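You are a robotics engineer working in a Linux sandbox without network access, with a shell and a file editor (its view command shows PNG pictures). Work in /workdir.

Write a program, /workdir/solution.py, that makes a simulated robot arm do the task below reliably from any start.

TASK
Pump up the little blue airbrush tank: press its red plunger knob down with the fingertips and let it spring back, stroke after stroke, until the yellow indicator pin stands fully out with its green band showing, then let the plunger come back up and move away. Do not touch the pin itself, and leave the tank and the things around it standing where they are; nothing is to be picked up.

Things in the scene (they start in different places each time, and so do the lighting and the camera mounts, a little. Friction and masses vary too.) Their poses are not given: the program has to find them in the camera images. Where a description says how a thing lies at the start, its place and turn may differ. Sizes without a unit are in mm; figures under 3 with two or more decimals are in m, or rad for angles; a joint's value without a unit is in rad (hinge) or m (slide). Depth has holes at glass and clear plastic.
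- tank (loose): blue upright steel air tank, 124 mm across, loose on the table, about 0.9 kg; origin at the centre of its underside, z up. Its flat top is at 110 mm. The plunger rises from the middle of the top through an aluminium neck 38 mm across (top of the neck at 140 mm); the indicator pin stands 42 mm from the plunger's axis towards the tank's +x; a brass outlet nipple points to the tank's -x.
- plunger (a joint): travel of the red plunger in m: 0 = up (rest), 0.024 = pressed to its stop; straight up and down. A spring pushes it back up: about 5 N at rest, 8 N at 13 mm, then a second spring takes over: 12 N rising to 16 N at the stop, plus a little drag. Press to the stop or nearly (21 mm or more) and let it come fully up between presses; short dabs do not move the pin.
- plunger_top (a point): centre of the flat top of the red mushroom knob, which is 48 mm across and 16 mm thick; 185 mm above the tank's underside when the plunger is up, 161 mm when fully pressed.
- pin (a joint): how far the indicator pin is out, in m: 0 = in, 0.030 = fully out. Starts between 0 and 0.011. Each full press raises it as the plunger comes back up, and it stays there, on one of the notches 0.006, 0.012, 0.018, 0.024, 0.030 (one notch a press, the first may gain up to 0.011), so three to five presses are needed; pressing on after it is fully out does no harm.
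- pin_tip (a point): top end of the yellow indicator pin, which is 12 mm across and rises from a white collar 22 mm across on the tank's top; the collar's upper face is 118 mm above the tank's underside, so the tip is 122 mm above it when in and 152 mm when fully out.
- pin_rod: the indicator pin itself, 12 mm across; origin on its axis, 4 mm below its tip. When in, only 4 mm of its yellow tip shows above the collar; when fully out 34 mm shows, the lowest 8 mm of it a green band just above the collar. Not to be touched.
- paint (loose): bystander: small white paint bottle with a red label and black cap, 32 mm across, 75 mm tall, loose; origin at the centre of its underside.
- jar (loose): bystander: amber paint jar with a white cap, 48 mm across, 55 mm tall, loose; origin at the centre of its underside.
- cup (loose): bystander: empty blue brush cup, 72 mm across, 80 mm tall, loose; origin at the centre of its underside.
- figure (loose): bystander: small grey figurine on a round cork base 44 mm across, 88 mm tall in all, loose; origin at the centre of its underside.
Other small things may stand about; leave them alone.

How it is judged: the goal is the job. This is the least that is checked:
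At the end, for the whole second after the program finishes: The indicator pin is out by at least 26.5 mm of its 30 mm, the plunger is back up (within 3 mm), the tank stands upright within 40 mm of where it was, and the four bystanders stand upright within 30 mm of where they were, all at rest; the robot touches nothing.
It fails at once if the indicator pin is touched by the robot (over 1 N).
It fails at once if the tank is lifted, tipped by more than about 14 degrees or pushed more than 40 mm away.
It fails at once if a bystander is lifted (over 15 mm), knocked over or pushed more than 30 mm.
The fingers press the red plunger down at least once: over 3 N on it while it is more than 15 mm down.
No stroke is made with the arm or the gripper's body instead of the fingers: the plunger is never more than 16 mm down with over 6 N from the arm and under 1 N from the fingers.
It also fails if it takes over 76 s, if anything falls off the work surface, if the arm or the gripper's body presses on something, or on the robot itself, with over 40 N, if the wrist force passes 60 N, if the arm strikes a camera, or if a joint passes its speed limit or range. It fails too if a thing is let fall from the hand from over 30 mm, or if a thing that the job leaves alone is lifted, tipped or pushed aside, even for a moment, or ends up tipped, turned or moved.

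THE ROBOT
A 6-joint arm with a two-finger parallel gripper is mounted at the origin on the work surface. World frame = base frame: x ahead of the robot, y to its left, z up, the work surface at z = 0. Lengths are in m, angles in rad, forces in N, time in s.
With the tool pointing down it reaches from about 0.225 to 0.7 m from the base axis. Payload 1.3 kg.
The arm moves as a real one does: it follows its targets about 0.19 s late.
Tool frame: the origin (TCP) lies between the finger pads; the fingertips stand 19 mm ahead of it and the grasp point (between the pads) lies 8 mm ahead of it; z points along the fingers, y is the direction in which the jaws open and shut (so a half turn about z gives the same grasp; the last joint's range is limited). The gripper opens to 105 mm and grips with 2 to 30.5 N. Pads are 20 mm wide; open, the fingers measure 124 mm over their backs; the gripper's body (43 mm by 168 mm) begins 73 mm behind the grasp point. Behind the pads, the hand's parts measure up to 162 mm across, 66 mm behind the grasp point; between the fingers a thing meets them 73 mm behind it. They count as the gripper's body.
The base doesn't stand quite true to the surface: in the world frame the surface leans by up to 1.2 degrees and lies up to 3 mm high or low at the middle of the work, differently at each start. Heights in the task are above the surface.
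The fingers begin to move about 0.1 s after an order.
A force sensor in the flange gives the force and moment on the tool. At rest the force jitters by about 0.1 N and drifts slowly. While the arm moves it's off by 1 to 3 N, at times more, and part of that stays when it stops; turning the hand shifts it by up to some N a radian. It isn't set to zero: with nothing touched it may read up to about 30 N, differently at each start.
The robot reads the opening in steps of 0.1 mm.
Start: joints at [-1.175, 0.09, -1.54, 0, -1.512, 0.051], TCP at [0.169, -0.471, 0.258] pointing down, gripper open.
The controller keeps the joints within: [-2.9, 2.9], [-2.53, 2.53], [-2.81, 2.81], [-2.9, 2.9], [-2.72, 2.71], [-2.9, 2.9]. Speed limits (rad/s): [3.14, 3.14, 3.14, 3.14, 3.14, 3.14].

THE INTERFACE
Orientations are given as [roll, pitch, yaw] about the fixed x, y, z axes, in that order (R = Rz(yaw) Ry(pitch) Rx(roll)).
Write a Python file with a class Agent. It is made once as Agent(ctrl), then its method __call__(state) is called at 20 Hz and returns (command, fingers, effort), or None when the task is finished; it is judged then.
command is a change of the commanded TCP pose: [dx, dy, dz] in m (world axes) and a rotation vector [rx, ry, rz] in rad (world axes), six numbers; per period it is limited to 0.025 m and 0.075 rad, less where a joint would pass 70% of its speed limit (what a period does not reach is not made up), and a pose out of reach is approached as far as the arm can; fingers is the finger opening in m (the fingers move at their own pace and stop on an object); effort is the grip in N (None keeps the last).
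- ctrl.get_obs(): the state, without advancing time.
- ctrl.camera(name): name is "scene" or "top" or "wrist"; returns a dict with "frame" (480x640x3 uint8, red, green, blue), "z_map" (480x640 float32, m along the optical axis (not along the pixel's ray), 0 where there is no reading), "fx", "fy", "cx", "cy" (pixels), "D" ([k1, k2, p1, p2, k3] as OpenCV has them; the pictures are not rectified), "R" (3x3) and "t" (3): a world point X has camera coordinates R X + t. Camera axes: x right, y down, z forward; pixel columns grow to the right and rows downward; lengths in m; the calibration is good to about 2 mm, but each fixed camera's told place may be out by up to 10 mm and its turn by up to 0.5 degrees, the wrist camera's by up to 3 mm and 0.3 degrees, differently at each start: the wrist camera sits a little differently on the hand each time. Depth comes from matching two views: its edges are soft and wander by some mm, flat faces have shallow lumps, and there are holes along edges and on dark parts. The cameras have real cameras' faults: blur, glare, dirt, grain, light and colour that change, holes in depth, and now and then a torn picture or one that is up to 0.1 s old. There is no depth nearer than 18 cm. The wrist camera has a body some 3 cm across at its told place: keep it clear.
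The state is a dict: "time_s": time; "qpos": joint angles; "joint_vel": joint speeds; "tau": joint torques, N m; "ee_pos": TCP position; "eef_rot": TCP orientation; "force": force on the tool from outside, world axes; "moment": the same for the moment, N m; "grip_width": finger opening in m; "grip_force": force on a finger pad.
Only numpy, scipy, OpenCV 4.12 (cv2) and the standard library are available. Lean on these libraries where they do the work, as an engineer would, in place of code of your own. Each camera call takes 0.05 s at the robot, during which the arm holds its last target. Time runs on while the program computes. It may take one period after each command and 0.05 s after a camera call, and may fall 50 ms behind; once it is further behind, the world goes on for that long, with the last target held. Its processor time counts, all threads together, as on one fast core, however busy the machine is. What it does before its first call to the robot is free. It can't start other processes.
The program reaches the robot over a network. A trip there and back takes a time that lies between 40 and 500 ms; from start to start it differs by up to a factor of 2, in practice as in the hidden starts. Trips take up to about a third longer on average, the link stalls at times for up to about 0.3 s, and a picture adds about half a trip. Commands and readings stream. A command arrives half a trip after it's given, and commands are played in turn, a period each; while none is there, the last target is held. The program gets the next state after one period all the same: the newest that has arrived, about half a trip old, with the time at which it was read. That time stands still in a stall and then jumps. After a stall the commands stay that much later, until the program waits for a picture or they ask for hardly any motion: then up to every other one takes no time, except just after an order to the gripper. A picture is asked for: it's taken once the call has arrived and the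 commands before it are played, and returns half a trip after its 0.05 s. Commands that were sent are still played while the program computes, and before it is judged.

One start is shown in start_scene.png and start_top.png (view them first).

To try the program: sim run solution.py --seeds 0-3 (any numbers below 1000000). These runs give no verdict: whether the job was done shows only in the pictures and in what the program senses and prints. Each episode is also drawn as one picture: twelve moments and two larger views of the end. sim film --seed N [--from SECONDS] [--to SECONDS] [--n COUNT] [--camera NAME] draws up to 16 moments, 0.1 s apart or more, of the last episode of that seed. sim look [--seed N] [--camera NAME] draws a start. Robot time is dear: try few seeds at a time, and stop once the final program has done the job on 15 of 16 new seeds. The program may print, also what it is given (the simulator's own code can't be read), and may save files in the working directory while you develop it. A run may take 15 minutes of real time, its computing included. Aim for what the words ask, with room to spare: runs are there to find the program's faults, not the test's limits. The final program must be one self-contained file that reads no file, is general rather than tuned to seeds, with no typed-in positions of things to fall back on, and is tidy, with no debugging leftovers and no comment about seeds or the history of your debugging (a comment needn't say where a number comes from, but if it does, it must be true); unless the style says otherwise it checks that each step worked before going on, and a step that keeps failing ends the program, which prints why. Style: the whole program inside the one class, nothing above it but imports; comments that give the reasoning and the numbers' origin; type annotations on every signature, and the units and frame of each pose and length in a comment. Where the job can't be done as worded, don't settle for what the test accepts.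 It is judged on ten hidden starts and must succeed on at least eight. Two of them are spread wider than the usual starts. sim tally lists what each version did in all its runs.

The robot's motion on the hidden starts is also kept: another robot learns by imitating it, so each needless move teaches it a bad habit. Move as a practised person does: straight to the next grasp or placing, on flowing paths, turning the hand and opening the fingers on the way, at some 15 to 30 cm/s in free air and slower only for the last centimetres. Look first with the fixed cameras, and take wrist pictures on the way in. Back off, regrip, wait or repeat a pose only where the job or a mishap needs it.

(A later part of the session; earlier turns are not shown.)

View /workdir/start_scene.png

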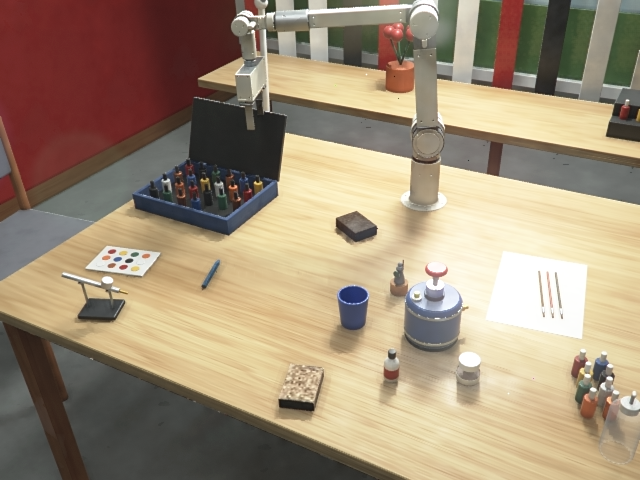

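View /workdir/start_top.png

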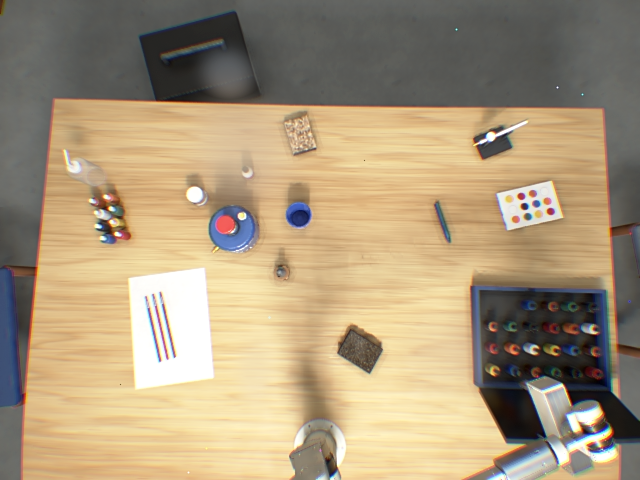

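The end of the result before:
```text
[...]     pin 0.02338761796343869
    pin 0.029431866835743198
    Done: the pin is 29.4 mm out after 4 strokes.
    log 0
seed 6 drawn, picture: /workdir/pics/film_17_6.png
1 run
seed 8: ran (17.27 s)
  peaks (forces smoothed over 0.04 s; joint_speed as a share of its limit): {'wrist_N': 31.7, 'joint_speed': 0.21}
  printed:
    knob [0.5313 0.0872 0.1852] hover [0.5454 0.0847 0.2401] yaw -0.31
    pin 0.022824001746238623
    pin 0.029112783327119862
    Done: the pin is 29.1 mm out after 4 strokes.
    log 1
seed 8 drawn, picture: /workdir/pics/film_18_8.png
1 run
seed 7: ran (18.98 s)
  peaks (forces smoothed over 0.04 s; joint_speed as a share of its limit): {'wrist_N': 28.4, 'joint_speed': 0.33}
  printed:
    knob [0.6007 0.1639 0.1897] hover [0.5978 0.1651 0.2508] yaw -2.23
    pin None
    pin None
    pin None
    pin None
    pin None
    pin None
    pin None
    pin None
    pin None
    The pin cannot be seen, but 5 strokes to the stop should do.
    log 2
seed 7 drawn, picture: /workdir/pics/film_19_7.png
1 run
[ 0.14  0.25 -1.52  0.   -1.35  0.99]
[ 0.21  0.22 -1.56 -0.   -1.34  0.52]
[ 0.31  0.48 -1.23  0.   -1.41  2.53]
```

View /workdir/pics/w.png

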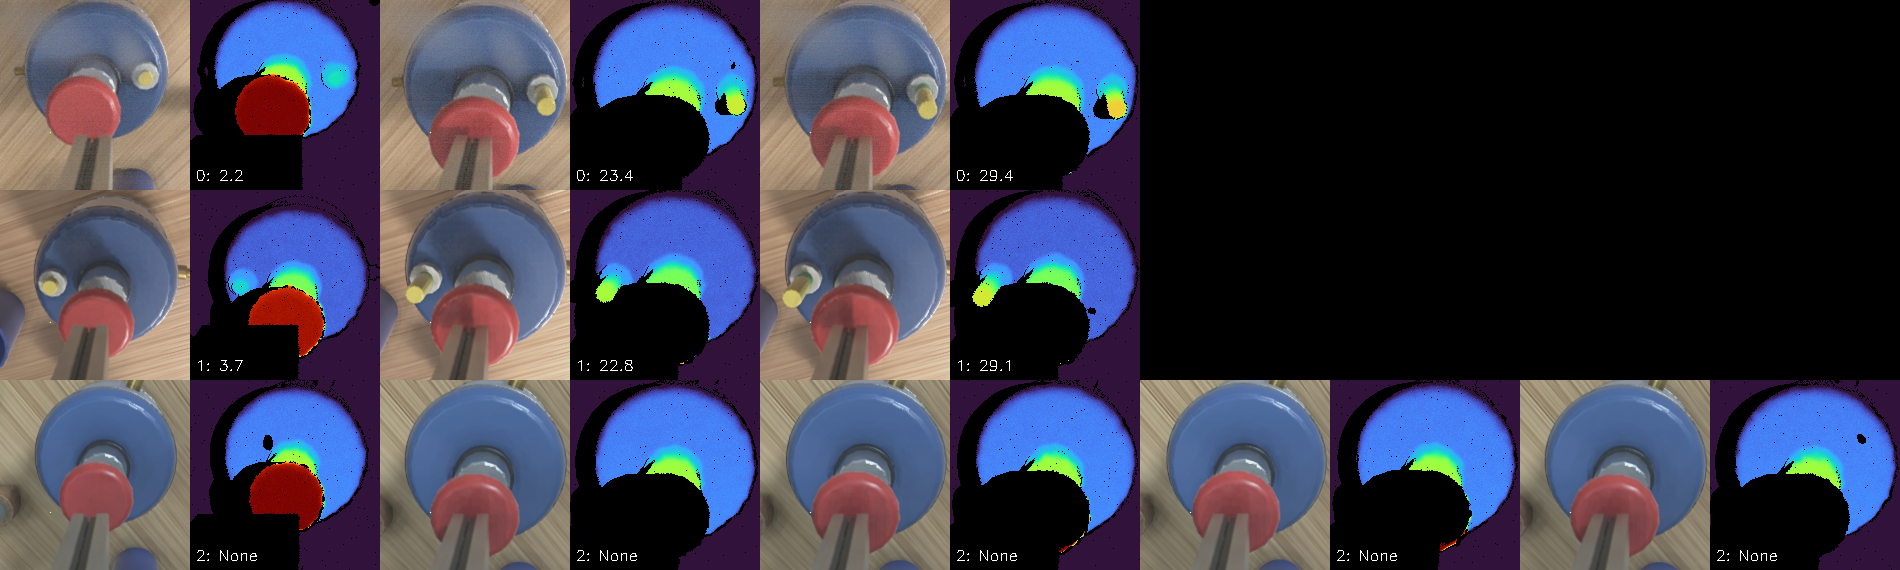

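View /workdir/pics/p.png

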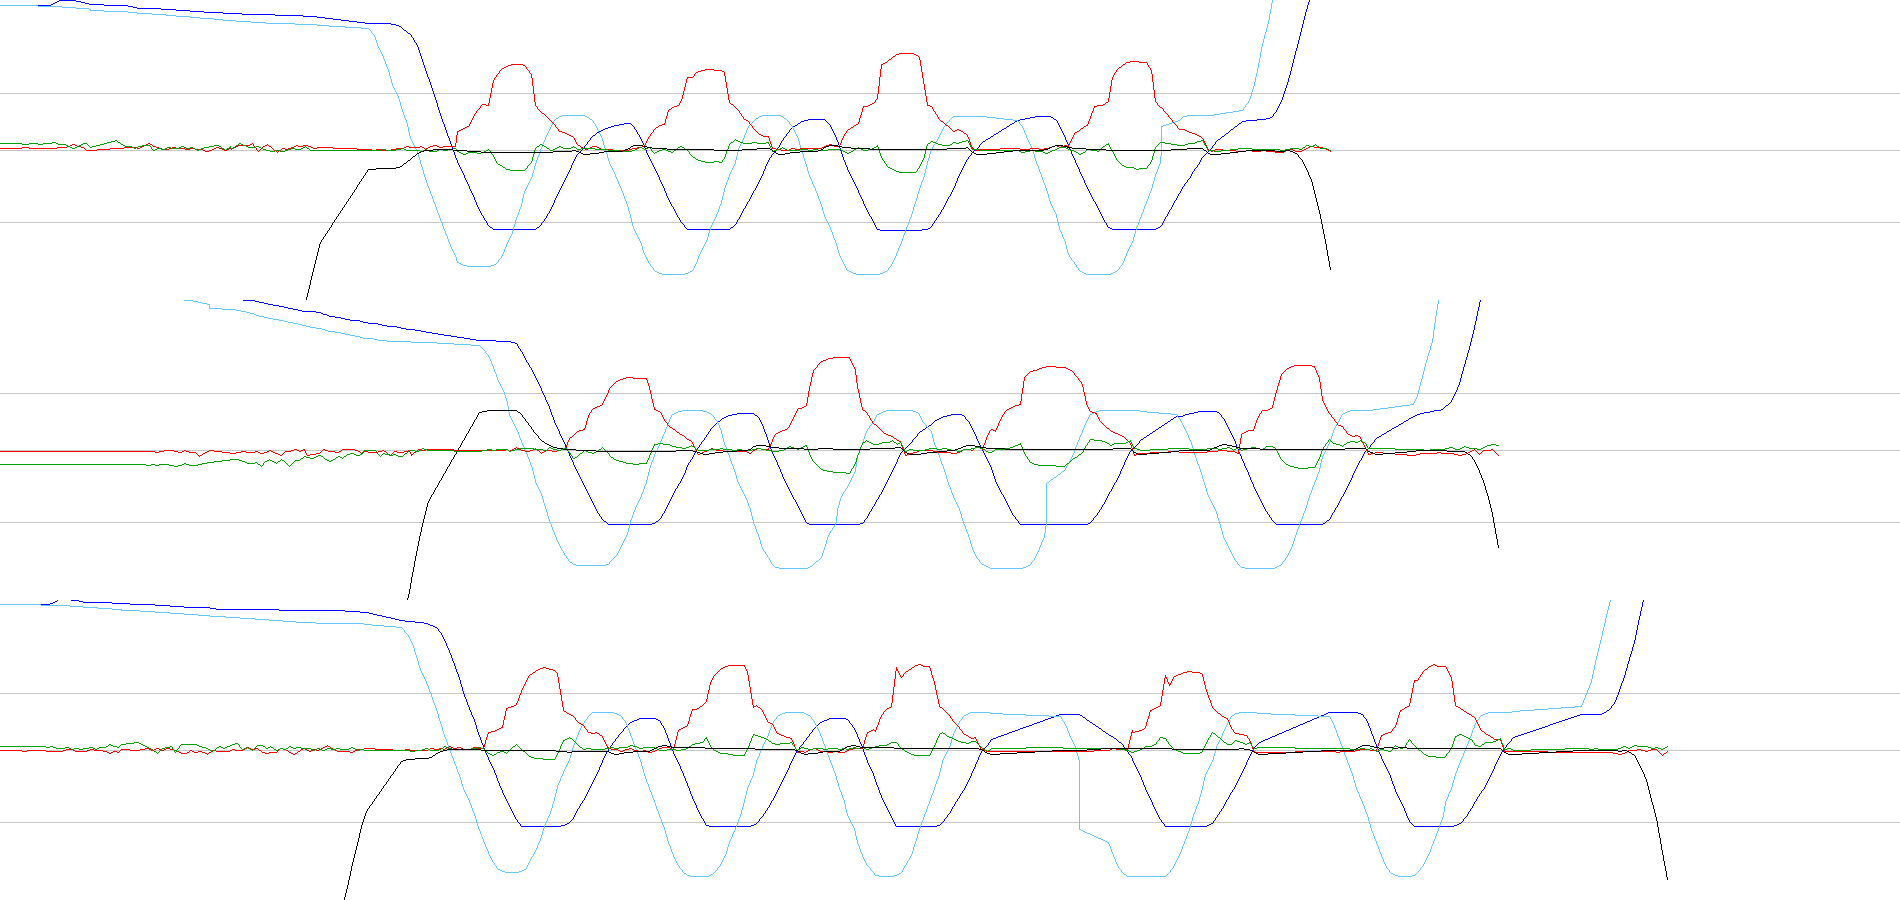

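```bash
cd /workdir; sed -n 1,215p solution.py; sim run solution.py --seeds 100-107
```

```text
from collections.abc import Callable, Generator

import cv2
import numpy as np
from scipy.interpolate import PchipInterpolator
from scipy.ndimage import gaussian_filter1d, map_coordinates
from scipy.signal.windows import tukey


class Agent:
    """Pumps the airbrush tank with the shut fingertips until its pin is out.

    The top camera finds the knob and the side the pin is on. The hand travels
    there, turning so that the wrist camera faces the pin, takes one closer look
    and pumps. Each stroke goes down until the stop is felt and up until the
    knob is free; the wrist camera tells when the pin is fully out.

    Lengths are in m, angles in rad, forces in N and times in s. Positions are in
    the world frame. The tool points down throughout, so a hand pose is the TCP's
    position and a yaw: the heading of the tool's x axis, the wrist camera's side.
    """

    # One period's order: (change of the TCP pose in world axes, opening, grip).
    Order = tuple[np.ndarray, float, None]
    Steps = Generator[Order, None, None]

    # Sizes from the task; heights are above the tank's underside.
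    PERIOD = 0.05
    FINGERTIP = 0.019  # fingertips ahead of the TCP
    KNOB_HEIGHT = 0.185
    KNOB_RADIUS = 0.024
    DECK_HEIGHT = 0.110  # the tank's flat top
    DECK_RADIUS = 0.062
    PIN_OFFSET = 0.042  # from the plunger's axis
    PIN_IN_HEIGHT = 0.122  # the pin's tip when it is in
    TRAVEL = 0.024
    FEWEST_STROKES = 3
    MOST_STROKES = 5

    PIN_FULL = 0.0265  # the last two notches, 24 and 30 mm, read about 23 and 29 mm
    SPARE_STROKES = 3  # allowed beyond MOST_STROKES while the pin is seen short
    TRIES = 3  # pictures per look, as one may be torn or have a hole
    FEWEST_POINTS = 30  # the knob fills some 300 pixels even in the fixed cameras

    # Fingertip heights above the knob at rest. HOVER keeps the knob beyond the
    # wrist camera's 0.18 m depth limit; CLEAR does the same for the pin's tip.
    HOVER = 0.045
    CLEAR = 0.014

    # The springs give 16 N at the stop and the sensor errs by up to 3 N in
    # motion, so 19 N means the stop. Strokes are aimed a little beyond that.
    STOP_FORCE = 19.0
    AIM_FORCE = 22.0
    MAX_FORCE = 40.0  # well short of the wrist's 60 N

    # The arm yields under load: about 0.8 mm/N was measured 0.65 m from the base,
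    # and less nearer in. In m/N per m of reach.
    GIVE = 0.0008 / 0.65
    # A loaded hand also creeps outwards, so the stroke draws in by this share
    # of the give, to spare the tank a sideways push.
    DRAW_IN = 0.45

    TRAVEL_SPEED = 0.27  # m/s in free air
    STROKE_SPEED = 0.09  # m/s
    CREEP_SPEED = 0.015  # m/s, feeling for a stop that has not come yet
    TURN_SPEED = 1.2  # rad/s; the controller allows 1.5
    ANSWER_TIME = 0.6  # the arm's 0.19 s lag, its settling and a network trip

    def __init__(self, ctrl: object) -> None:
        self.ctrl = ctrl
        self.state: dict = {}
        self.target = np.zeros(3)  # commanded TCP position, world, m
        self.yaw = 0.0  # commanded yaw, world, rad
        self.steps = self.run()

    def __call__(self, state: dict) -> Order | None:
        self.state = state
        return next(self.steps, None)

    # ------------------------------------------------------------- the job

    def run(self) -> Steps:
        """The whole job; a step that keeps failing ends it with the reason."""
        self.target = np.array(self.state["ee_pos"], float)
        self.yaw = float(self.state["eef_rot"][2])
        try:
            knob, pin_heading = self.survey()
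        except RuntimeError as reason:
            print(f"Giving up: {reason}")
            return
        try:
            yield from self.approach(knob, pin_heading)
            knob = self.look_closer(knob)
            yield from self.wait_until(self.on_target, "the hand did not get above the knob")
            yield from self.pump(knob)
        except RuntimeError as reason:
            print(f"Giving up: {reason}")
        yield from self.withdraw(knob)

    def approach(self, knob: np.ndarray, pin_heading: float | None) -> Steps:
        """Go straight to above the knob (world, m), shutting and turning the hand.

        pin_heading is the pin's heading from the knob (world, rad), if known.
        """
        # The base swings round on the way. Letting the hand follow most of that swing
        # leaves the last joint room for the turn towards the pin, 1.9 rad at most.
        swing = np.arctan2(knob[1], knob[0]) - np.arctan2(self.target[1], self.target[0])
        turn = swing * 2 / 3
        if pin_heading is not None:
            # Take the nearest yaw that puts the camera a little to one side of the
            # pin. One range is shorter, as the knob's depth shadow falls on that side.
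            yaws = pin_heading + np.r_[np.linspace(-1.1, -0.5, 13), np.linspace(0.5, 1.4, 19)]
            extra = (yaws - self.yaw - turn + np.pi) % (2 * np.pi) - np.pi
            turn += extra[np.argmin(np.abs(extra))]
        hover = self.above(knob, self.HOVER)
        yield from self.move([hover], self.TRAVEL_SPEED, ramp=0.9, turn=turn)

    def pump(self, knob: np.ndarray) -> Steps:
        """Stroke the knob (its top at rest: world, m) until the pin is fully out."""
        seen = knob
        for stroke in range(1, self.MOST_STROKES + self.SPARE_STROKES + 1):
            yield from self.press(knob)
            # The stop tells the knob's height better than the camera, which may be 4 mm out.
            error = self.state["ee_pos"][2] - self.above(seen, -self.TRAVEL)[2]
            knob = seen + [0.0, 0.0, np.clip(error, -0.004, 0.004)]
            yield from self.release(knob)
            if stroke < self.FEWEST_STROKES:
                continue
            pin = self.look_at_pin(knob)
            if pin is not None and pin >= self.PIN_FULL:
                print(f"Done: the pin is {pin * 1000:.1f} mm out after {stroke} strokes.")
                return
            if pin is None and stroke >= self.MOST_STROKES:
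                print(f"The pin cannot be seen, but {stroke} strokes to the stop should do.")
                return
        raise RuntimeError(f"the pin is only {pin * 1000:.1f} mm out after {stroke} strokes")

    def press(self, knob: np.ndarray) -> Steps:
        """Push the knob (its top at rest: world, m) down until the stop is felt."""
        free = self.state["force"][2]  # the sensor is not zeroed and drifts
        touch = self.above(knob, 0.0)  # TCP position at first contact
        reach = np.linalg.norm(knob[:2])
        give = self.AIM_FORCE * self.GIVE * reach
        bottom = touch - np.r_[self.DRAW_IN * give * knob[:2] / reach, self.TRAVEL + give]

        # Coming from the hover, the hand is over the knob before it touches.
        path = [touch, bottom]
        if self.target[2] > touch[2] + 2 * self.CLEAR:
            path.insert(0, self.above(knob, self.CLEAR))
        for order in self.move(path, self.STROKE_SPEED, ramp=0.3):
            yield order
            if self.stop_felt(touch, free):
                return

        # The readings trail the commands. Only if the stop is still not felt
        # once they have caught up does the hand go deeper, by 20 mm at most.
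        patience = round(self.ANSWER_TIME / self.PERIOD)
        creep = np.array([0.0, 0.0, self.CREEP_SPEED * self.PERIOD])
        for period in range(patience + round(0.020 / creep[2])):
            yield self.step_to(self.target - creep * (period >= patience), self.yaw)
            if self.stop_felt(touch, free):
                return
        raise RuntimeError("the plunger's stop was not felt")

    def stop_felt(self, touch: np.ndarray, free: float) -> bool:
        """Whether the plunger is at its stop.

        touch is the TCP position at first contact (world, m) and free the
        vertical force read with nothing touched (N).
        """
        load = self.state["force"][2] - free
        depth = touch[2] - self.state["ee_pos"][2]
        if depth > self.TRAVEL + 0.015:
            raise RuntimeError("the fingers missed the knob")
        # The knob's height is known to some mm; a load much higher up is not the stop.
        deep = depth > self.TRAVEL - 0.010
        if load > self.MAX_FORCE and not deep:
            raise RuntimeError("the plunger does not go down")
        return deep and load > self.STOP_FORCE

    def release(self, knob: np.ndarray) -> Steps:
        """Rise until the fingertips are off the knob (its top at rest: world, m)."""
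        path = [self.above(knob, 0.0), self.above(knob, self.CLEAR)]
        yield from self.move(path, self.STROKE_SPEED, ramp=0.3)
        off = self.above(knob, 0.004)[2]  # more than the error in the knob's height
        yield from self.wait_until(
            lambda: self.state["ee_pos"][2] > off, "the hand did not come up off the knob"
        )

    def withdraw(self, knob: np.ndarray) -> Steps:
        """Leave the knob (its top at rest: world, m) upwards, curving towards the base."""
        back = np.r_[-0.08 * knob[:2] / np.linalg.norm(knob[:2]), 0.0]
        lifted = np.r_[self.target[:2], max(self.target[2] + 0.01, self.above(knob, 0.03)[2])]
        yield from self.move([lifted, self.above(knob, 0.09) + back], 0.2, ramp=0.4)

    # -------------------------------------------------------------- motion

    def above(self, knob: np.ndarray, gap: float) -> np.ndarray:
        """TCP position (world, m) with the fingertips gap (m) above the knob's top."""
        return knob + [0.0, 0.0, self.FINGERTIP + gap]

    def move(self, path: list[np.ndarray], speed: float, ramp: float, turn: float = 0.0) -> Steps:
        """Flow through TCP positions (world, m) while turning by turn (rad, about z).

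        speed is the cruising speed (m/s) and ramp the time to reach or shed it (s).
        """
        points = np.array([self.target, *path])
        legs = np.maximum(np.linalg.norm(np.diff(points, axis=0), axis=1), 1e-6)
        curve = PchipInterpolator(np.r_[0.0, np.cumsum(legs)] / legs.sum(), points)
        duration = ramp + max(legs.sum() / speed, abs(turn) / self.TURN_SPEED, ramp)
        pace = tukey(round(duration / self.PERIOD) + 1, 2 * ramp / duration)[1:-1]
        yaw = self.yaw
        for share in np.cumsum(pace) / pace.sum():
            yield self.step_to(curve(share), yaw + share * turn)

seed 100: ran (16.84 s, 0.56 s of it while the program computed)
  peaks (forces smoothed over 0.04 s; joint_speed as a share of its limit): {'wrist_N': 25.51, 'joint_speed': 0.23}
  printed:
    Done: the pin is 29.0 mm out after 4 strokes.
seed 101: ran (18.52 s)
  peaks (forces smoothed over 0.04 s; joint_speed as a share of its limit): {'wrist_N': 23.71, 'joint_speed': 0.3}
  printed:
    Done: the pin is 27.9 mm out after 5 strokes.
seed 102: ran (13.12 s, 0.34 s of it while the program computed)
  peaks (forces smoothed over 0.04 s; joint_speed as a share of its limit): {'wrist_N': 32.31, 'joint_speed': 0.21}
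  printed:
    Done: the pin is 29.2 mm out after 3 strokes.
seed 103: ran (12.82 s, 0.57 s of it while the program computed)
  peaks (forces smoothed over 0.04 s; joint_speed as a share of its limit): {'wrist_N': 29.92, 'joint_speed': 0.19}
  printed:
    Done: the pin is 28.3 mm out after 3 strokes.
seed 104: ran (12.78 s)
  peaks (forces smoothed over 0.04 s; joint_speed as a share of its limit): {'wrist_N': 32.16, 'joint_speed': 0.2}
  printed:
    Done: the pin is 29.0 mm out after 3 strokes.
seed 105: ran (15.33 s)
  peaks (forces smoothed over 0.04 s; joint_speed as a share of its limit): {'wrist_N': 26.96, 'joint_speed': 0.27}
  printed:
    Done: the pin is 28.8 mm out after 3 strokes.
seed 106: ran (15.9 s, 0.36 s of it while the program computed)
  peaks (forces smoothed over 0.04 s; joint_speed as a share of its limit): {'wrist_N': 26.54, 'joint_speed': 0.3}
  printed:
    Done: the pin is 28.9 mm out after 4 strokes.
seed 107: ran (15.73 s)
  peaks (forces smoothed over 0.04 s; joint_speed as a share of its limit): {'wrist_N': 28.31, 'joint_speed': 0.18}
  printed:
    Done: the pin is 28.8 mm out after 4 strokes.
seed 100 drawn, picture: /workdir/pics/film_27_100.png
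seed 101 drawn, picture: /workdir/pics/film_27_101.png
seed 102 drawn, picture: /workdir/pics/film_27_102.png
seed 103 drawn, picture: /workdir/pics/film_27_103.png
seed 104 drawn, picture: /workdir/pics/film_27_104.png
seed 105 drawn, picture: /workdir/pics/film_27_105.png
seed 106 drawn, picture: /workdir/pics/film_27_106.png
seed 107 drawn, picture: /workdir/pics/film_27_107.png
8 run
```

```bash
cd /workdir; sim run solution.py --seeds 108-115 | grep -v drawn; sim film --seed 101 --from 4 --to 17.5 --n 16 --camera wrist; ls pics | tail -30
python3 - <<'E'
import cv2,glob,numpy as np
fs=sorted(glob.glob('pics/film_*_1[01][0-9].png'),key=lambda f:f[-7:]);print(fs)
T=[]
for f in fs:
    im=cv2.imread(f)
    if im.shape[0]!=1125: continue
    t=cv2.resize(im[675:],(640,240),interpolation=cv2.INTER_AREA);cv2.putText(t,f[-7:-4],(5,230),0,.7,(0,255,0),2);T.append(t)
while len(T)%3:T.append(T[0]*0)
cv2.imwrite('pics/ends.png',np.vstack([np.hstack(T[i:i+3]) for i in range(0,len(T),3)]))
E
```

View /workdir/pics/ends.png

```text
seed 108: ran (16.17 s)
  peaks (forces smoothed over 0.04 s; joint_speed as a share of its limit): {'wrist_N': 29.09, 'joint_speed': 0.22}
  printed:
    Done: the pin is 29.6 mm out after 4 strokes.
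seed 109: ran (13.71 s, 0.35 s of it while the program computed)
  peaks (forces smoothed over 0.04 s; joint_speed as a share of its limit): {'wrist_N': 33.21, 'joint_speed': 0.21}
  printed:
    Done: the pin is 29.5 mm out after 3 strokes.
seed 110: ran (16.27 s, 0.4 s of it while the program computed)
  peaks (forces smoothed over 0.04 s; joint_speed as a share of its limit): {'wrist_N': 23.73, 'joint_speed': 0.23}
  printed:
    Done: the pin is 28.8 mm out after 4 strokes.
seed 111: ran (12.07 s)
  peaks (forces smoothed over 0.04 s; joint_speed as a share of its limit): {'wrist_N': 30.98, 'joint_speed': 0.18}
  printed:
    Done: the pin is 29.1 mm out after 3 strokes.
seed 112: ran (16.68 s)
  peaks (forces smoothed over 0.04 s; joint_speed as a share of its limit): {'wrist_N': 32.16, 'joint_speed': 0.22}
  printed:
    Done: the pin is 29.1 mm out after 4 strokes.
seed 113: ran (13.79 s, 0.76 s of it while the program computed)
  peaks (forces smoothed over 0.04 s; joint_speed as a share of its limit): {'wrist_N': 30.36, 'joint_speed': 0.2}
  printed:
    Done: the pin is 29.1 mm out after 3 strokes.
seed 114: ran (15.05 s, 0.46 s of it while the program computed)
  peaks (forces smoothed over 0.04 s; joint_speed as a share of its limit): {'wrist_N': 25.01, 'joint_speed': 0.27}
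  printed:
    Done: the pin is 28.2 mm out after 4 strokes.
seed 115: ran (12.97 s, 0.14 s of it while the program computed)
  peaks (forces smoothed over 0.04 s; joint_speed as a share of its limit): {'wrist_N': 37.15, 'joint_speed': 0.21}
  printed:
    Done: the pin is 29.0 mm out after 3 strokes.
8 run
picture: /workdir/pics/part_0_101.png
film_16_4.png
film_16_5.png
film_16_6.png
film_16_7.png
film_17_6.png
film_18_8.png
film_19_7.png
film_27_100.png
film_27_101.png
film_27_102.png
film_27_103.png
film_27_104.png
film_27_105.png
film_27_106.png
film_27_107.png
film_35_108.png
film_35_109.png
film_35_110.png
film_35_111.png
film_35_112.png
film_35_113.png
film_35_114.png
film_35_115.png
film_9_0.png
look_1.png
look_2.png
p.png
part_0_101.png
w.png
z.png
['pics/film_27_100.png', 'pics/film_27_101.png', 'pics/film_27_102.png', 'pics/film_27_103.png', 'pics/film_27_104.png', 'pics/film_27_105.png', 'pics/film_27_106.png', 'pics/film_27_107.png', 'pics/film_35_108.png', 'pics/film_35_109.png', 'pics/film_35_110.png', 'pics/film_35_111.png', 'pics/film_35_112.png', 'pics/film_35_113.png', 'pics/film_35_114.png', 'pics/film_35_115.png']
```

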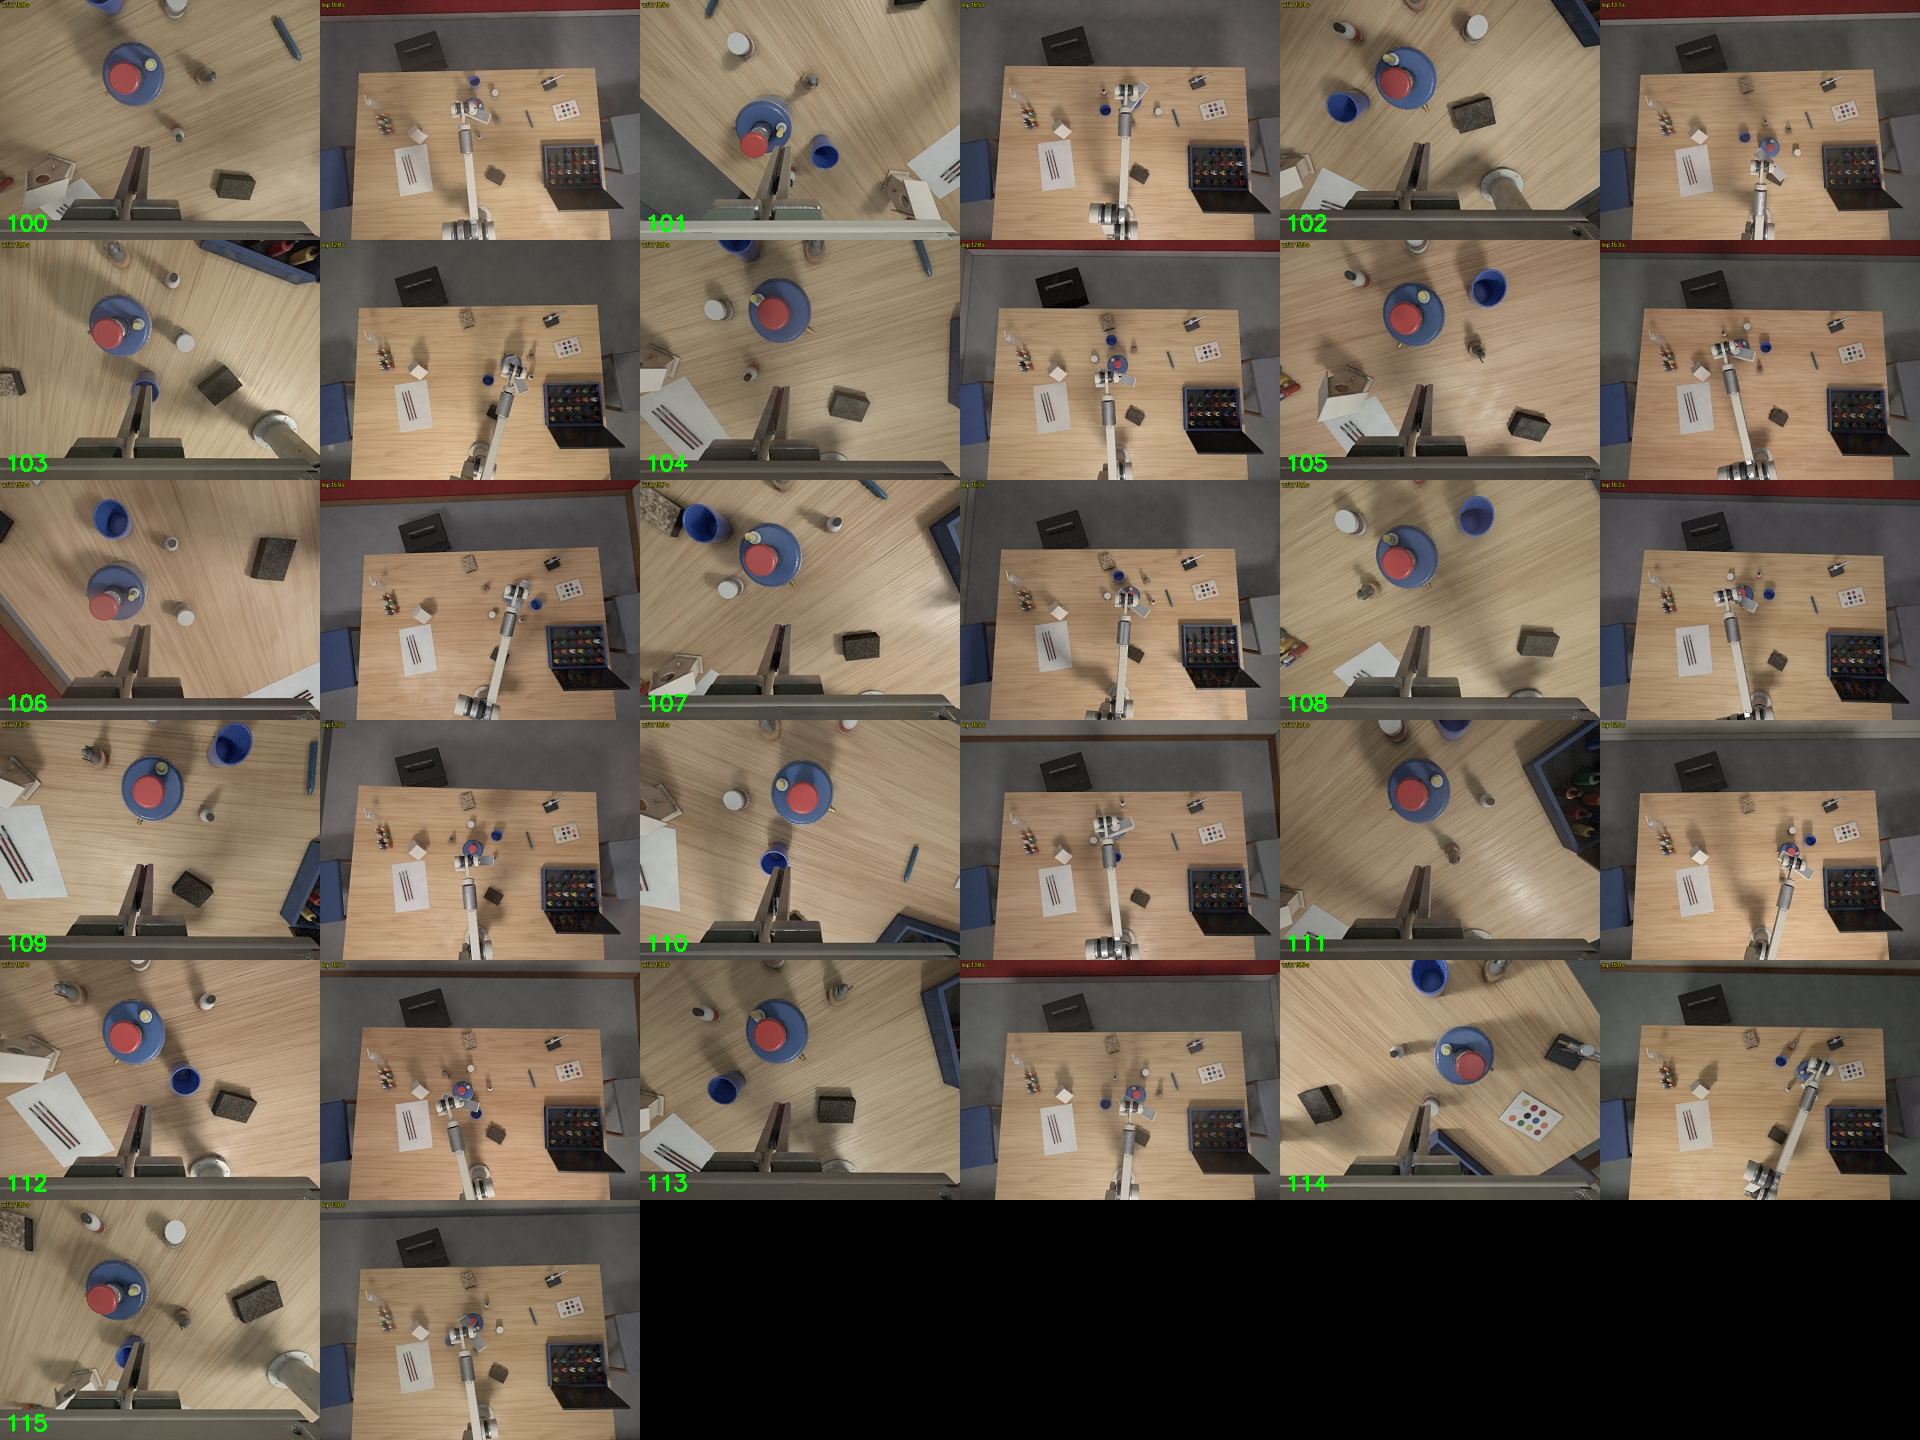

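View /workdir/pics/part_0_101.png

```bash
cd /workdir; python3 - <<'E'
import cv2
im=cv2.imread('pics/film_27_101.png')[675:,:600]
cv2.imwrite('pics/z.png',cv2.resize(im[170:310,160:320],None,fx=5,fy=5,interpolation=cv2.INTER_CUBIC))
E
sim tally; sed -n 215,400p solution.py
```

View /workdir/pics/z.png

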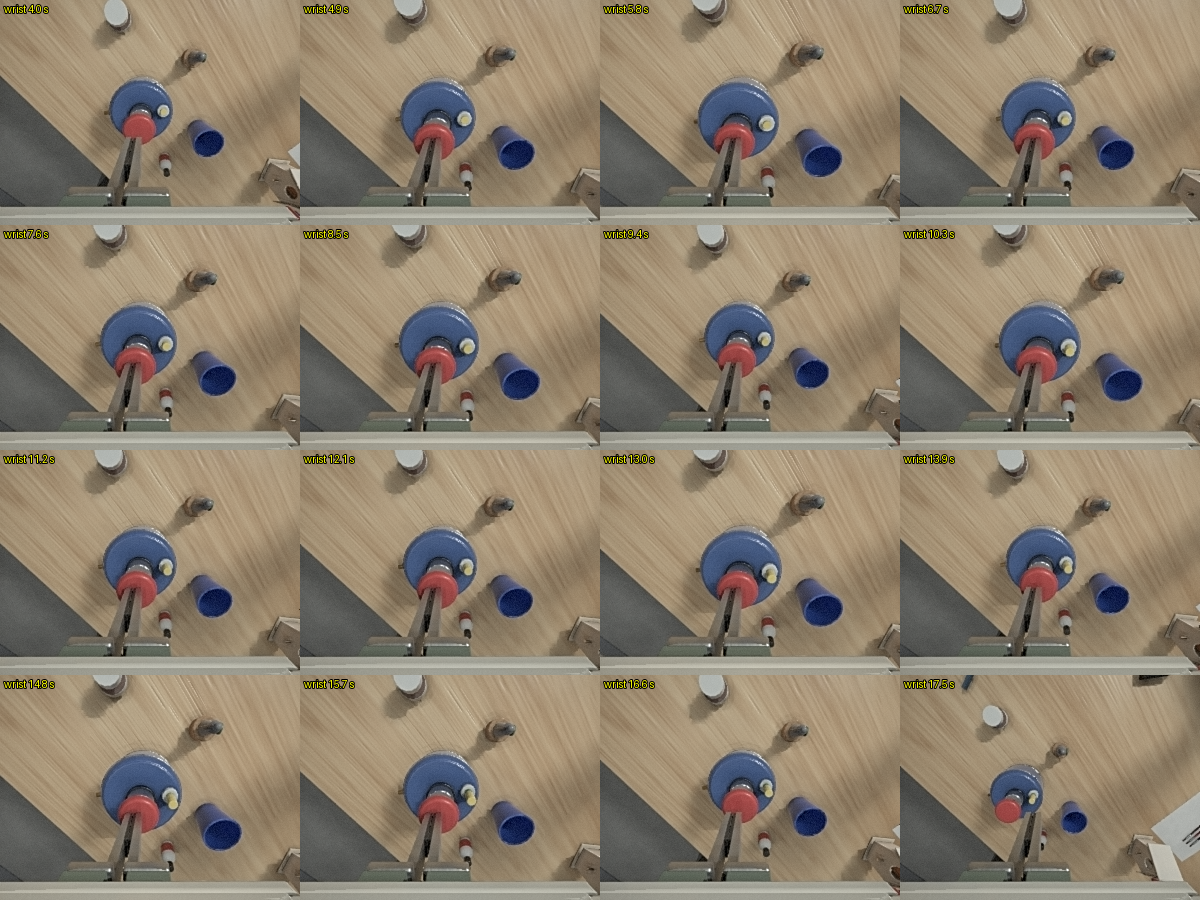

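```text
version 1, grab.py: 1 runs, on seeds 0; peak wrist force 0 N, highest fall 0 mm, largest shift of a thing to be left alone 0 mm
version 2, grab.py: 7 runs, on seeds 1-7; peak wrist force 0 N, highest fall 0 mm, largest shift of a thing to be left alone 0 mm
version 3, ex.py: 1 runs, on seeds 0; peak wrist force 15 N, highest fall 0 mm, largest shift of a thing to be left alone 2 mm
version 4, dev.py: 3 runs, on seeds 0-2; peak wrist force 31 N, highest fall 0 mm, largest shift of a thing to be left alone 3 mm
version 5, dev.py: 4 runs, on seeds 4-7; peak wrist force 32 N, highest fall 0 mm, largest shift of a thing to be left alone 1 mm
version 6, dev.py: 1 runs, on seeds 6; peak wrist force 32 N, highest fall 0 mm, largest shift of a thing to be left alone 0 mm
version 7, dev2.py: 1 runs, on seeds 8; peak wrist force 32 N, highest fall 0 mm, largest shift of a thing to be left alone 0 mm
version 8, dev3.py: 1 runs, on seeds 7; peak wrist force 28 N, highest fall 0 mm, largest shift of a thing to be left alone 1 mm
version 9, solution.py as it stands: 16 runs, on seeds 100-115; peak wrist force 37 N, highest fall 0 mm, largest shift of a thing to be left alone 7 mm

    def on_target(self) -> bool:
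        """Whether the TCP is within 15 mm of its target, near enough for a 48 mm knob."""
        return bool(np.linalg.norm(self.state["ee_pos"] - self.target) < 0.015)

    def wait_until(self, done: Callable[[], bool], complaint: str) -> Steps:
        """Hold the target until done() holds, allowing for a stalled link."""
        for _ in range(round(4 * self.ANSWER_TIME / self.PERIOD)):
            if done():
                return
            yield self.step_to(self.target, self.yaw)
        raise RuntimeError(complaint)

    def step_to(self, position: np.ndarray, yaw: float) -> Order:
        """The order that sets the target to position (world, m) and yaw (rad), fingers shut."""
        change = np.r_[position - self.target, 0.0, 0.0, yaw - self.yaw]
        self.target, self.yaw = position, yaw
        return change, 0.0, None

    # -------------------------------------------------------------- vision

    def survey(self) -> tuple[np.ndarray, float | None]:
        """The knob's top (world, m) and the pin's heading from it (world, rad).

        The scene camera stands in if the top one fails. It gives no heading, as
        from there the plunger's neck often hides the pin.
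        """
        for camera in ("top", "scene"):
            for _ in range(self.TRIES):
                picture = self.ctrl.camera(camera)
                knob = self.find_knob(picture)
                if knob is not None:
                    return knob, self.find_pin_heading(picture, knob) if camera == "top" else None
        raise RuntimeError("neither fixed camera shows the knob")

    def look_closer(self, rough: np.ndarray) -> np.ndarray:
        """The knob's top (world, m) from the wrist camera, given its rough place."""
        for _ in range(self.TRIES):
            picture = self.ctrl.camera("wrist")
            self.state = self.ctrl.get_obs()
            # The fixed cameras may be 25 mm out. Nothing else is this high here,
            # so depth alone will do, whatever the exposure does to the colours.
            points = self.points_over(picture, rough - [0.0, 0.0, 0.025], 0.055, 0.05)
            knob = self.fit_knob(picture, points[np.abs(points[:, 2] - rough[2]) < 0.025])
            if knob is not None:
                return knob
        raise RuntimeError("the wrist camera does not show the knob")

    def look_at_pin(self, knob: np.ndarray) -> float | None:
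        """How far the pin is out (m), or None if the wrist camera cannot tell."""
        for _ in range(self.TRIES):
            pin = self.measure_pin(self.ctrl.camera("wrist"), knob)
            if pin is not None:
                return pin
        return None

    def find_knob(self, picture: dict) -> np.ndarray | None:
        """The knob's top (world, m): the largest red patch with its height and shape."""
        red, green, blue = cv2.split(cv2.blur(picture["frame"], (3, 3)).astype(np.float32))
        # Red stands out from both other channels, and unlike wood has no more
        # green than blue to speak of; this holds for a washed-out knob too.
        mask = (red > 1.1 * np.maximum(green, blue) + 15) & (green - blue < 0.3 * (red - green))
        count, labels, stats, _ = cv2.connectedComponentsWithStats(mask.astype(np.uint8))
        areas = stats[:, cv2.CC_STAT_AREA]
        for label in sorted(range(1, count), key=lambda label: -areas[label]):
            if areas[label] < self.FEWEST_POINTS:
                break
            points = self.unproject(picture, labels == label)
            # 35 mm covers the table's lean and the fixed cameras' errors.
            knob = self.fit_knob(picture, points[np.abs(points[:, 2] - self.KNOB_HEIGHT) < 0.035])
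            if knob is not None:
                return knob
        return None

    def fit_knob(self, picture: dict, points: np.ndarray) -> np.ndarray | None:
        """Centre of the top of points (world, m), if they make a knob over a deck."""
        if len(points) < self.FEWEST_POINTS:
            return None
        upper = np.percentile(points[:, 2], 70, method="nearest")
        face = points[np.abs(points[:, 2] - upper) < 0.005]
        # The enclosing circle stays centred when the fingers hide part of the disc.
        centre, radius = cv2.minEnclosingCircle(face[:, :2].astype(np.float32))
        knob = np.r_[centre, np.median(face[:, 2])]
        # Soft depth edges shrink the flat face, most of all in the fixed cameras.
        if 0.5 < radius / self.KNOB_RADIUS < 1.3 and self.find_deck(picture, knob) is not None:
            return knob
        return None

    def find_deck(self, picture: dict, knob: np.ndarray) -> tuple[float, np.ndarray] | None:
        """The tank's flat top all round and below the knob (world, m), if there is one.

        Returns its z and all points (world, m) on or over the ring the pin stands in.
        """
        centre = knob - [0.0, 0.0, self.KNOB_HEIGHT - self.DECK_HEIGHT]
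        points = self.points_over(picture, centre, self.DECK_RADIUS, 0.05)
        radius = np.linalg.norm(points[:, :2] - centre[:2], axis=1)
        points = points[np.abs(radius - self.PIN_OFFSET) < 0.011]  # the collar's width
        deck = points[np.abs(points[:, 2] - centre[2]) < 0.02]
        if len(deck) < max(self.FEWEST_POINTS, len(points) / 2):
            return None
        # Half a ring has its centroid 27 mm off the axis; allow a little less than half.
        if np.linalg.norm(deck[:, :2].mean(axis=0) - centre[:2]) > 0.032:
            return None
        return float(np.median(deck[:, 2])), points

    def find_pin_heading(self, picture: dict, knob: np.ndarray) -> float:
        """Heading (world, rad) of the pin from the plunger's axis, to some degrees."""
        # The white collar and yellow tip are rich in both red and green; the
        # blue deck and the red knob, which may hide half the collar, are not.
        pale = picture["frame"][..., :2].min(axis=2).astype(np.float32)
        centre = knob - [0.0, 0.0, self.KNOB_HEIGHT - self.PIN_IN_HEIGHT]
        headings = np.radians(np.arange(0, 360, 3))
        score = np.zeros(len(headings))
        for radius in self.PIN_OFFSET + np.array([-0.003, 0.001, 0.005]):
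            pixels = self.project(picture, self.ring(centre, radius, headings))
            score += map_coordinates(pale, pixels.T[::-1], order=1)
        return float(headings[np.argmax(gaussian_filter1d(score, 2.0, mode="wrap"))])

    def measure_pin(self, picture: dict, knob: np.ndarray) -> float | None:
        """How far the pin is out (m), from its tip's height over the deck.

        Both are taken from one picture, so errors in the camera's place cancel.
        """
        deck = self.find_deck(picture, knob)
        if deck is None:
            return None
        deck_z, points = deck
        points = points - [0.0, 0.0, deck_z + self.PIN_IN_HEIGHT - self.DECK_HEIGHT]
        pin = points[(points[:, 2] > 0.0) & (points[:, 2] < 0.036)]
        if len(pin) < self.FEWEST_POINTS:
            return None
        upper = np.percentile(pin[:, 2], 85, method="nearest")
        tip = pin[np.abs(pin[:, 2] - upper) < 0.002]
        # The 12 mm tip fills some 300 pixels. Far fewer, or scattered ones, are
        # the flank under a hole in the depth or the fringe of the knob.
        tip = tip[np.linalg.norm(tip - np.median(tip, axis=0), axis=1) < 0.008]
        return float(np.median(tip[:, 2])) if len(tip) >= 80 else None

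    def points_over(
        self, picture: dict, centre: np.ndarray, radius: float, height: float
    ) -> np.ndarray:
        """Points (world, m) seen within the outline of an upright cylinder.

        centre is the middle of its underside (world, m); radius and height are in m.
        """
        rim = self.ring(centre, radius, np.radians(np.arange(0, 360, 20)))
        outline = self.project(picture, np.vstack([rim, rim + [0.0, 0.0, height]]))
        mask = np.zeros(picture["z_map"].shape, np.uint8)
        cv2.fillConvexPoly(mask, cv2.convexHull(outline.astype(np.int32)), 1)
        return self.unproject(picture, mask > 0)

    @staticmethod
    def ring(centre: np.ndarray, radius: float, headings: np.ndarray) -> np.ndarray:
        """Points (world, m) on a level circle, at the given headings (rad)."""
        return centre + radius * np.c_[np.cos(headings), np.sin(headings), 0.0 * headings]

    @staticmethod
    def intrinsics(picture: dict) -> np.ndarray:
        """The camera matrix (pixels)."""
        return np.array(
            [[picture["fx"], 0.0, picture["cx"]], [0.0, picture["fy"], picture["cy"]], [0.0, 0.0, 1.0]]
        )

    def project(self, picture: dict, points: np.ndarray) -> np.ndarray:
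        """Pixels (column, row) of points (world, m)."""
        rotation, _ = cv2.Rodrigues(picture["R"])
        pixels, _ = cv2.projectPoints(
            points, rotation, picture["t"], self.intrinsics(picture), picture["D"]
        )
        return pixels[:, 0]

    def unproject(self, picture: dict, mask: np.ndarray) -> np.ndarray:
        """Points (world, m) of the pixels in mask that have a depth."""
        rows, columns = np.nonzero(mask & (picture["z_map"] > 0))
        if len(rows) == 0:
            return np.empty((0, 3))
        pixels = np.c_[columns, rows].astype(np.float64)[:, None]
        rays = cv2.undistortPoints(pixels, self.intrinsics(picture), picture["D"])[:, 0]
        local = np.c_[rays, np.ones(len(rays))] * picture["z_map"][rows, columns, None]
        return (local - picture["t"]) @ picture["R"]
```

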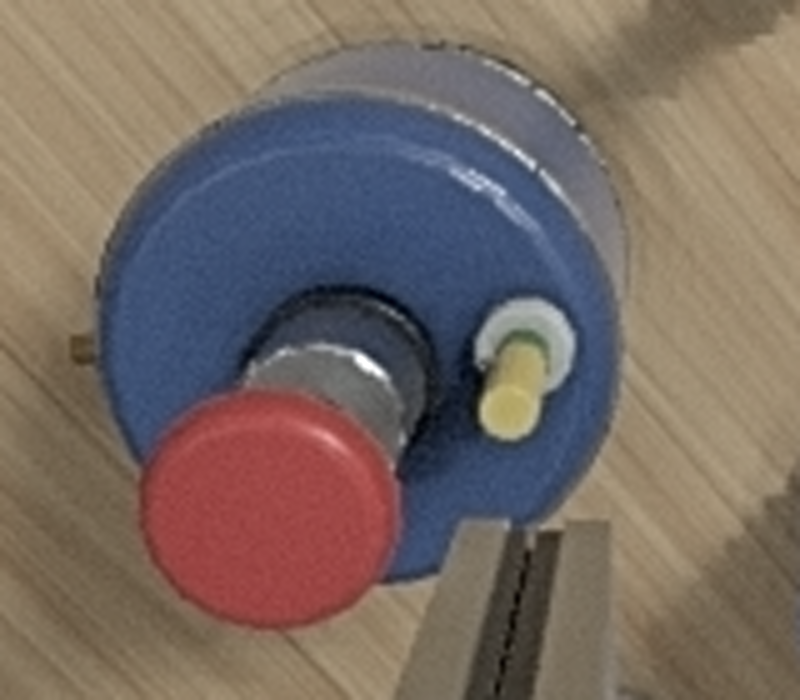

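```bash
cd /workdir; for s in $(seq 100 115); do sim film --seed $s --n 2 --camera scene; done; python3 -c "
import cv2,glob
print([(f,cv2.imread(f).shape) for f in glob.glob('pics/part*')][:3])"
```

```text
picture: /workdir/pics/part_1_100.png
picture: /workdir/pics/part_2_101.png
picture: /workdir/pics/part_3_102.png
picture: /workdir/pics/part_4_103.png
picture: /workdir/pics/part_5_104.png
picture: /workdir/pics/part_6_105.png
picture: /workdir/pics/part_7_106.png
picture: /workdir/pics/part_8_107.png
picture: /workdir/pics/part_9_108.png
picture: /workdir/pics/part_10_109.png
picture: /workdir/pics/part_11_110.png
picture: /workdir/pics/part_12_111.png
picture: /workdir/pics/part_13_112.png
picture: /workdir/pics/part_14_113.png
picture: /workdir/pics/part_15_114.png
picture: /workdir/pics/part_16_115.png
[('pics/part_6_105.png', (450, 1200, 3)), ('pics/part_9_108.png', (450, 1200, 3)), ('pics/part_15_114.png', (450, 1200, 3))]
```

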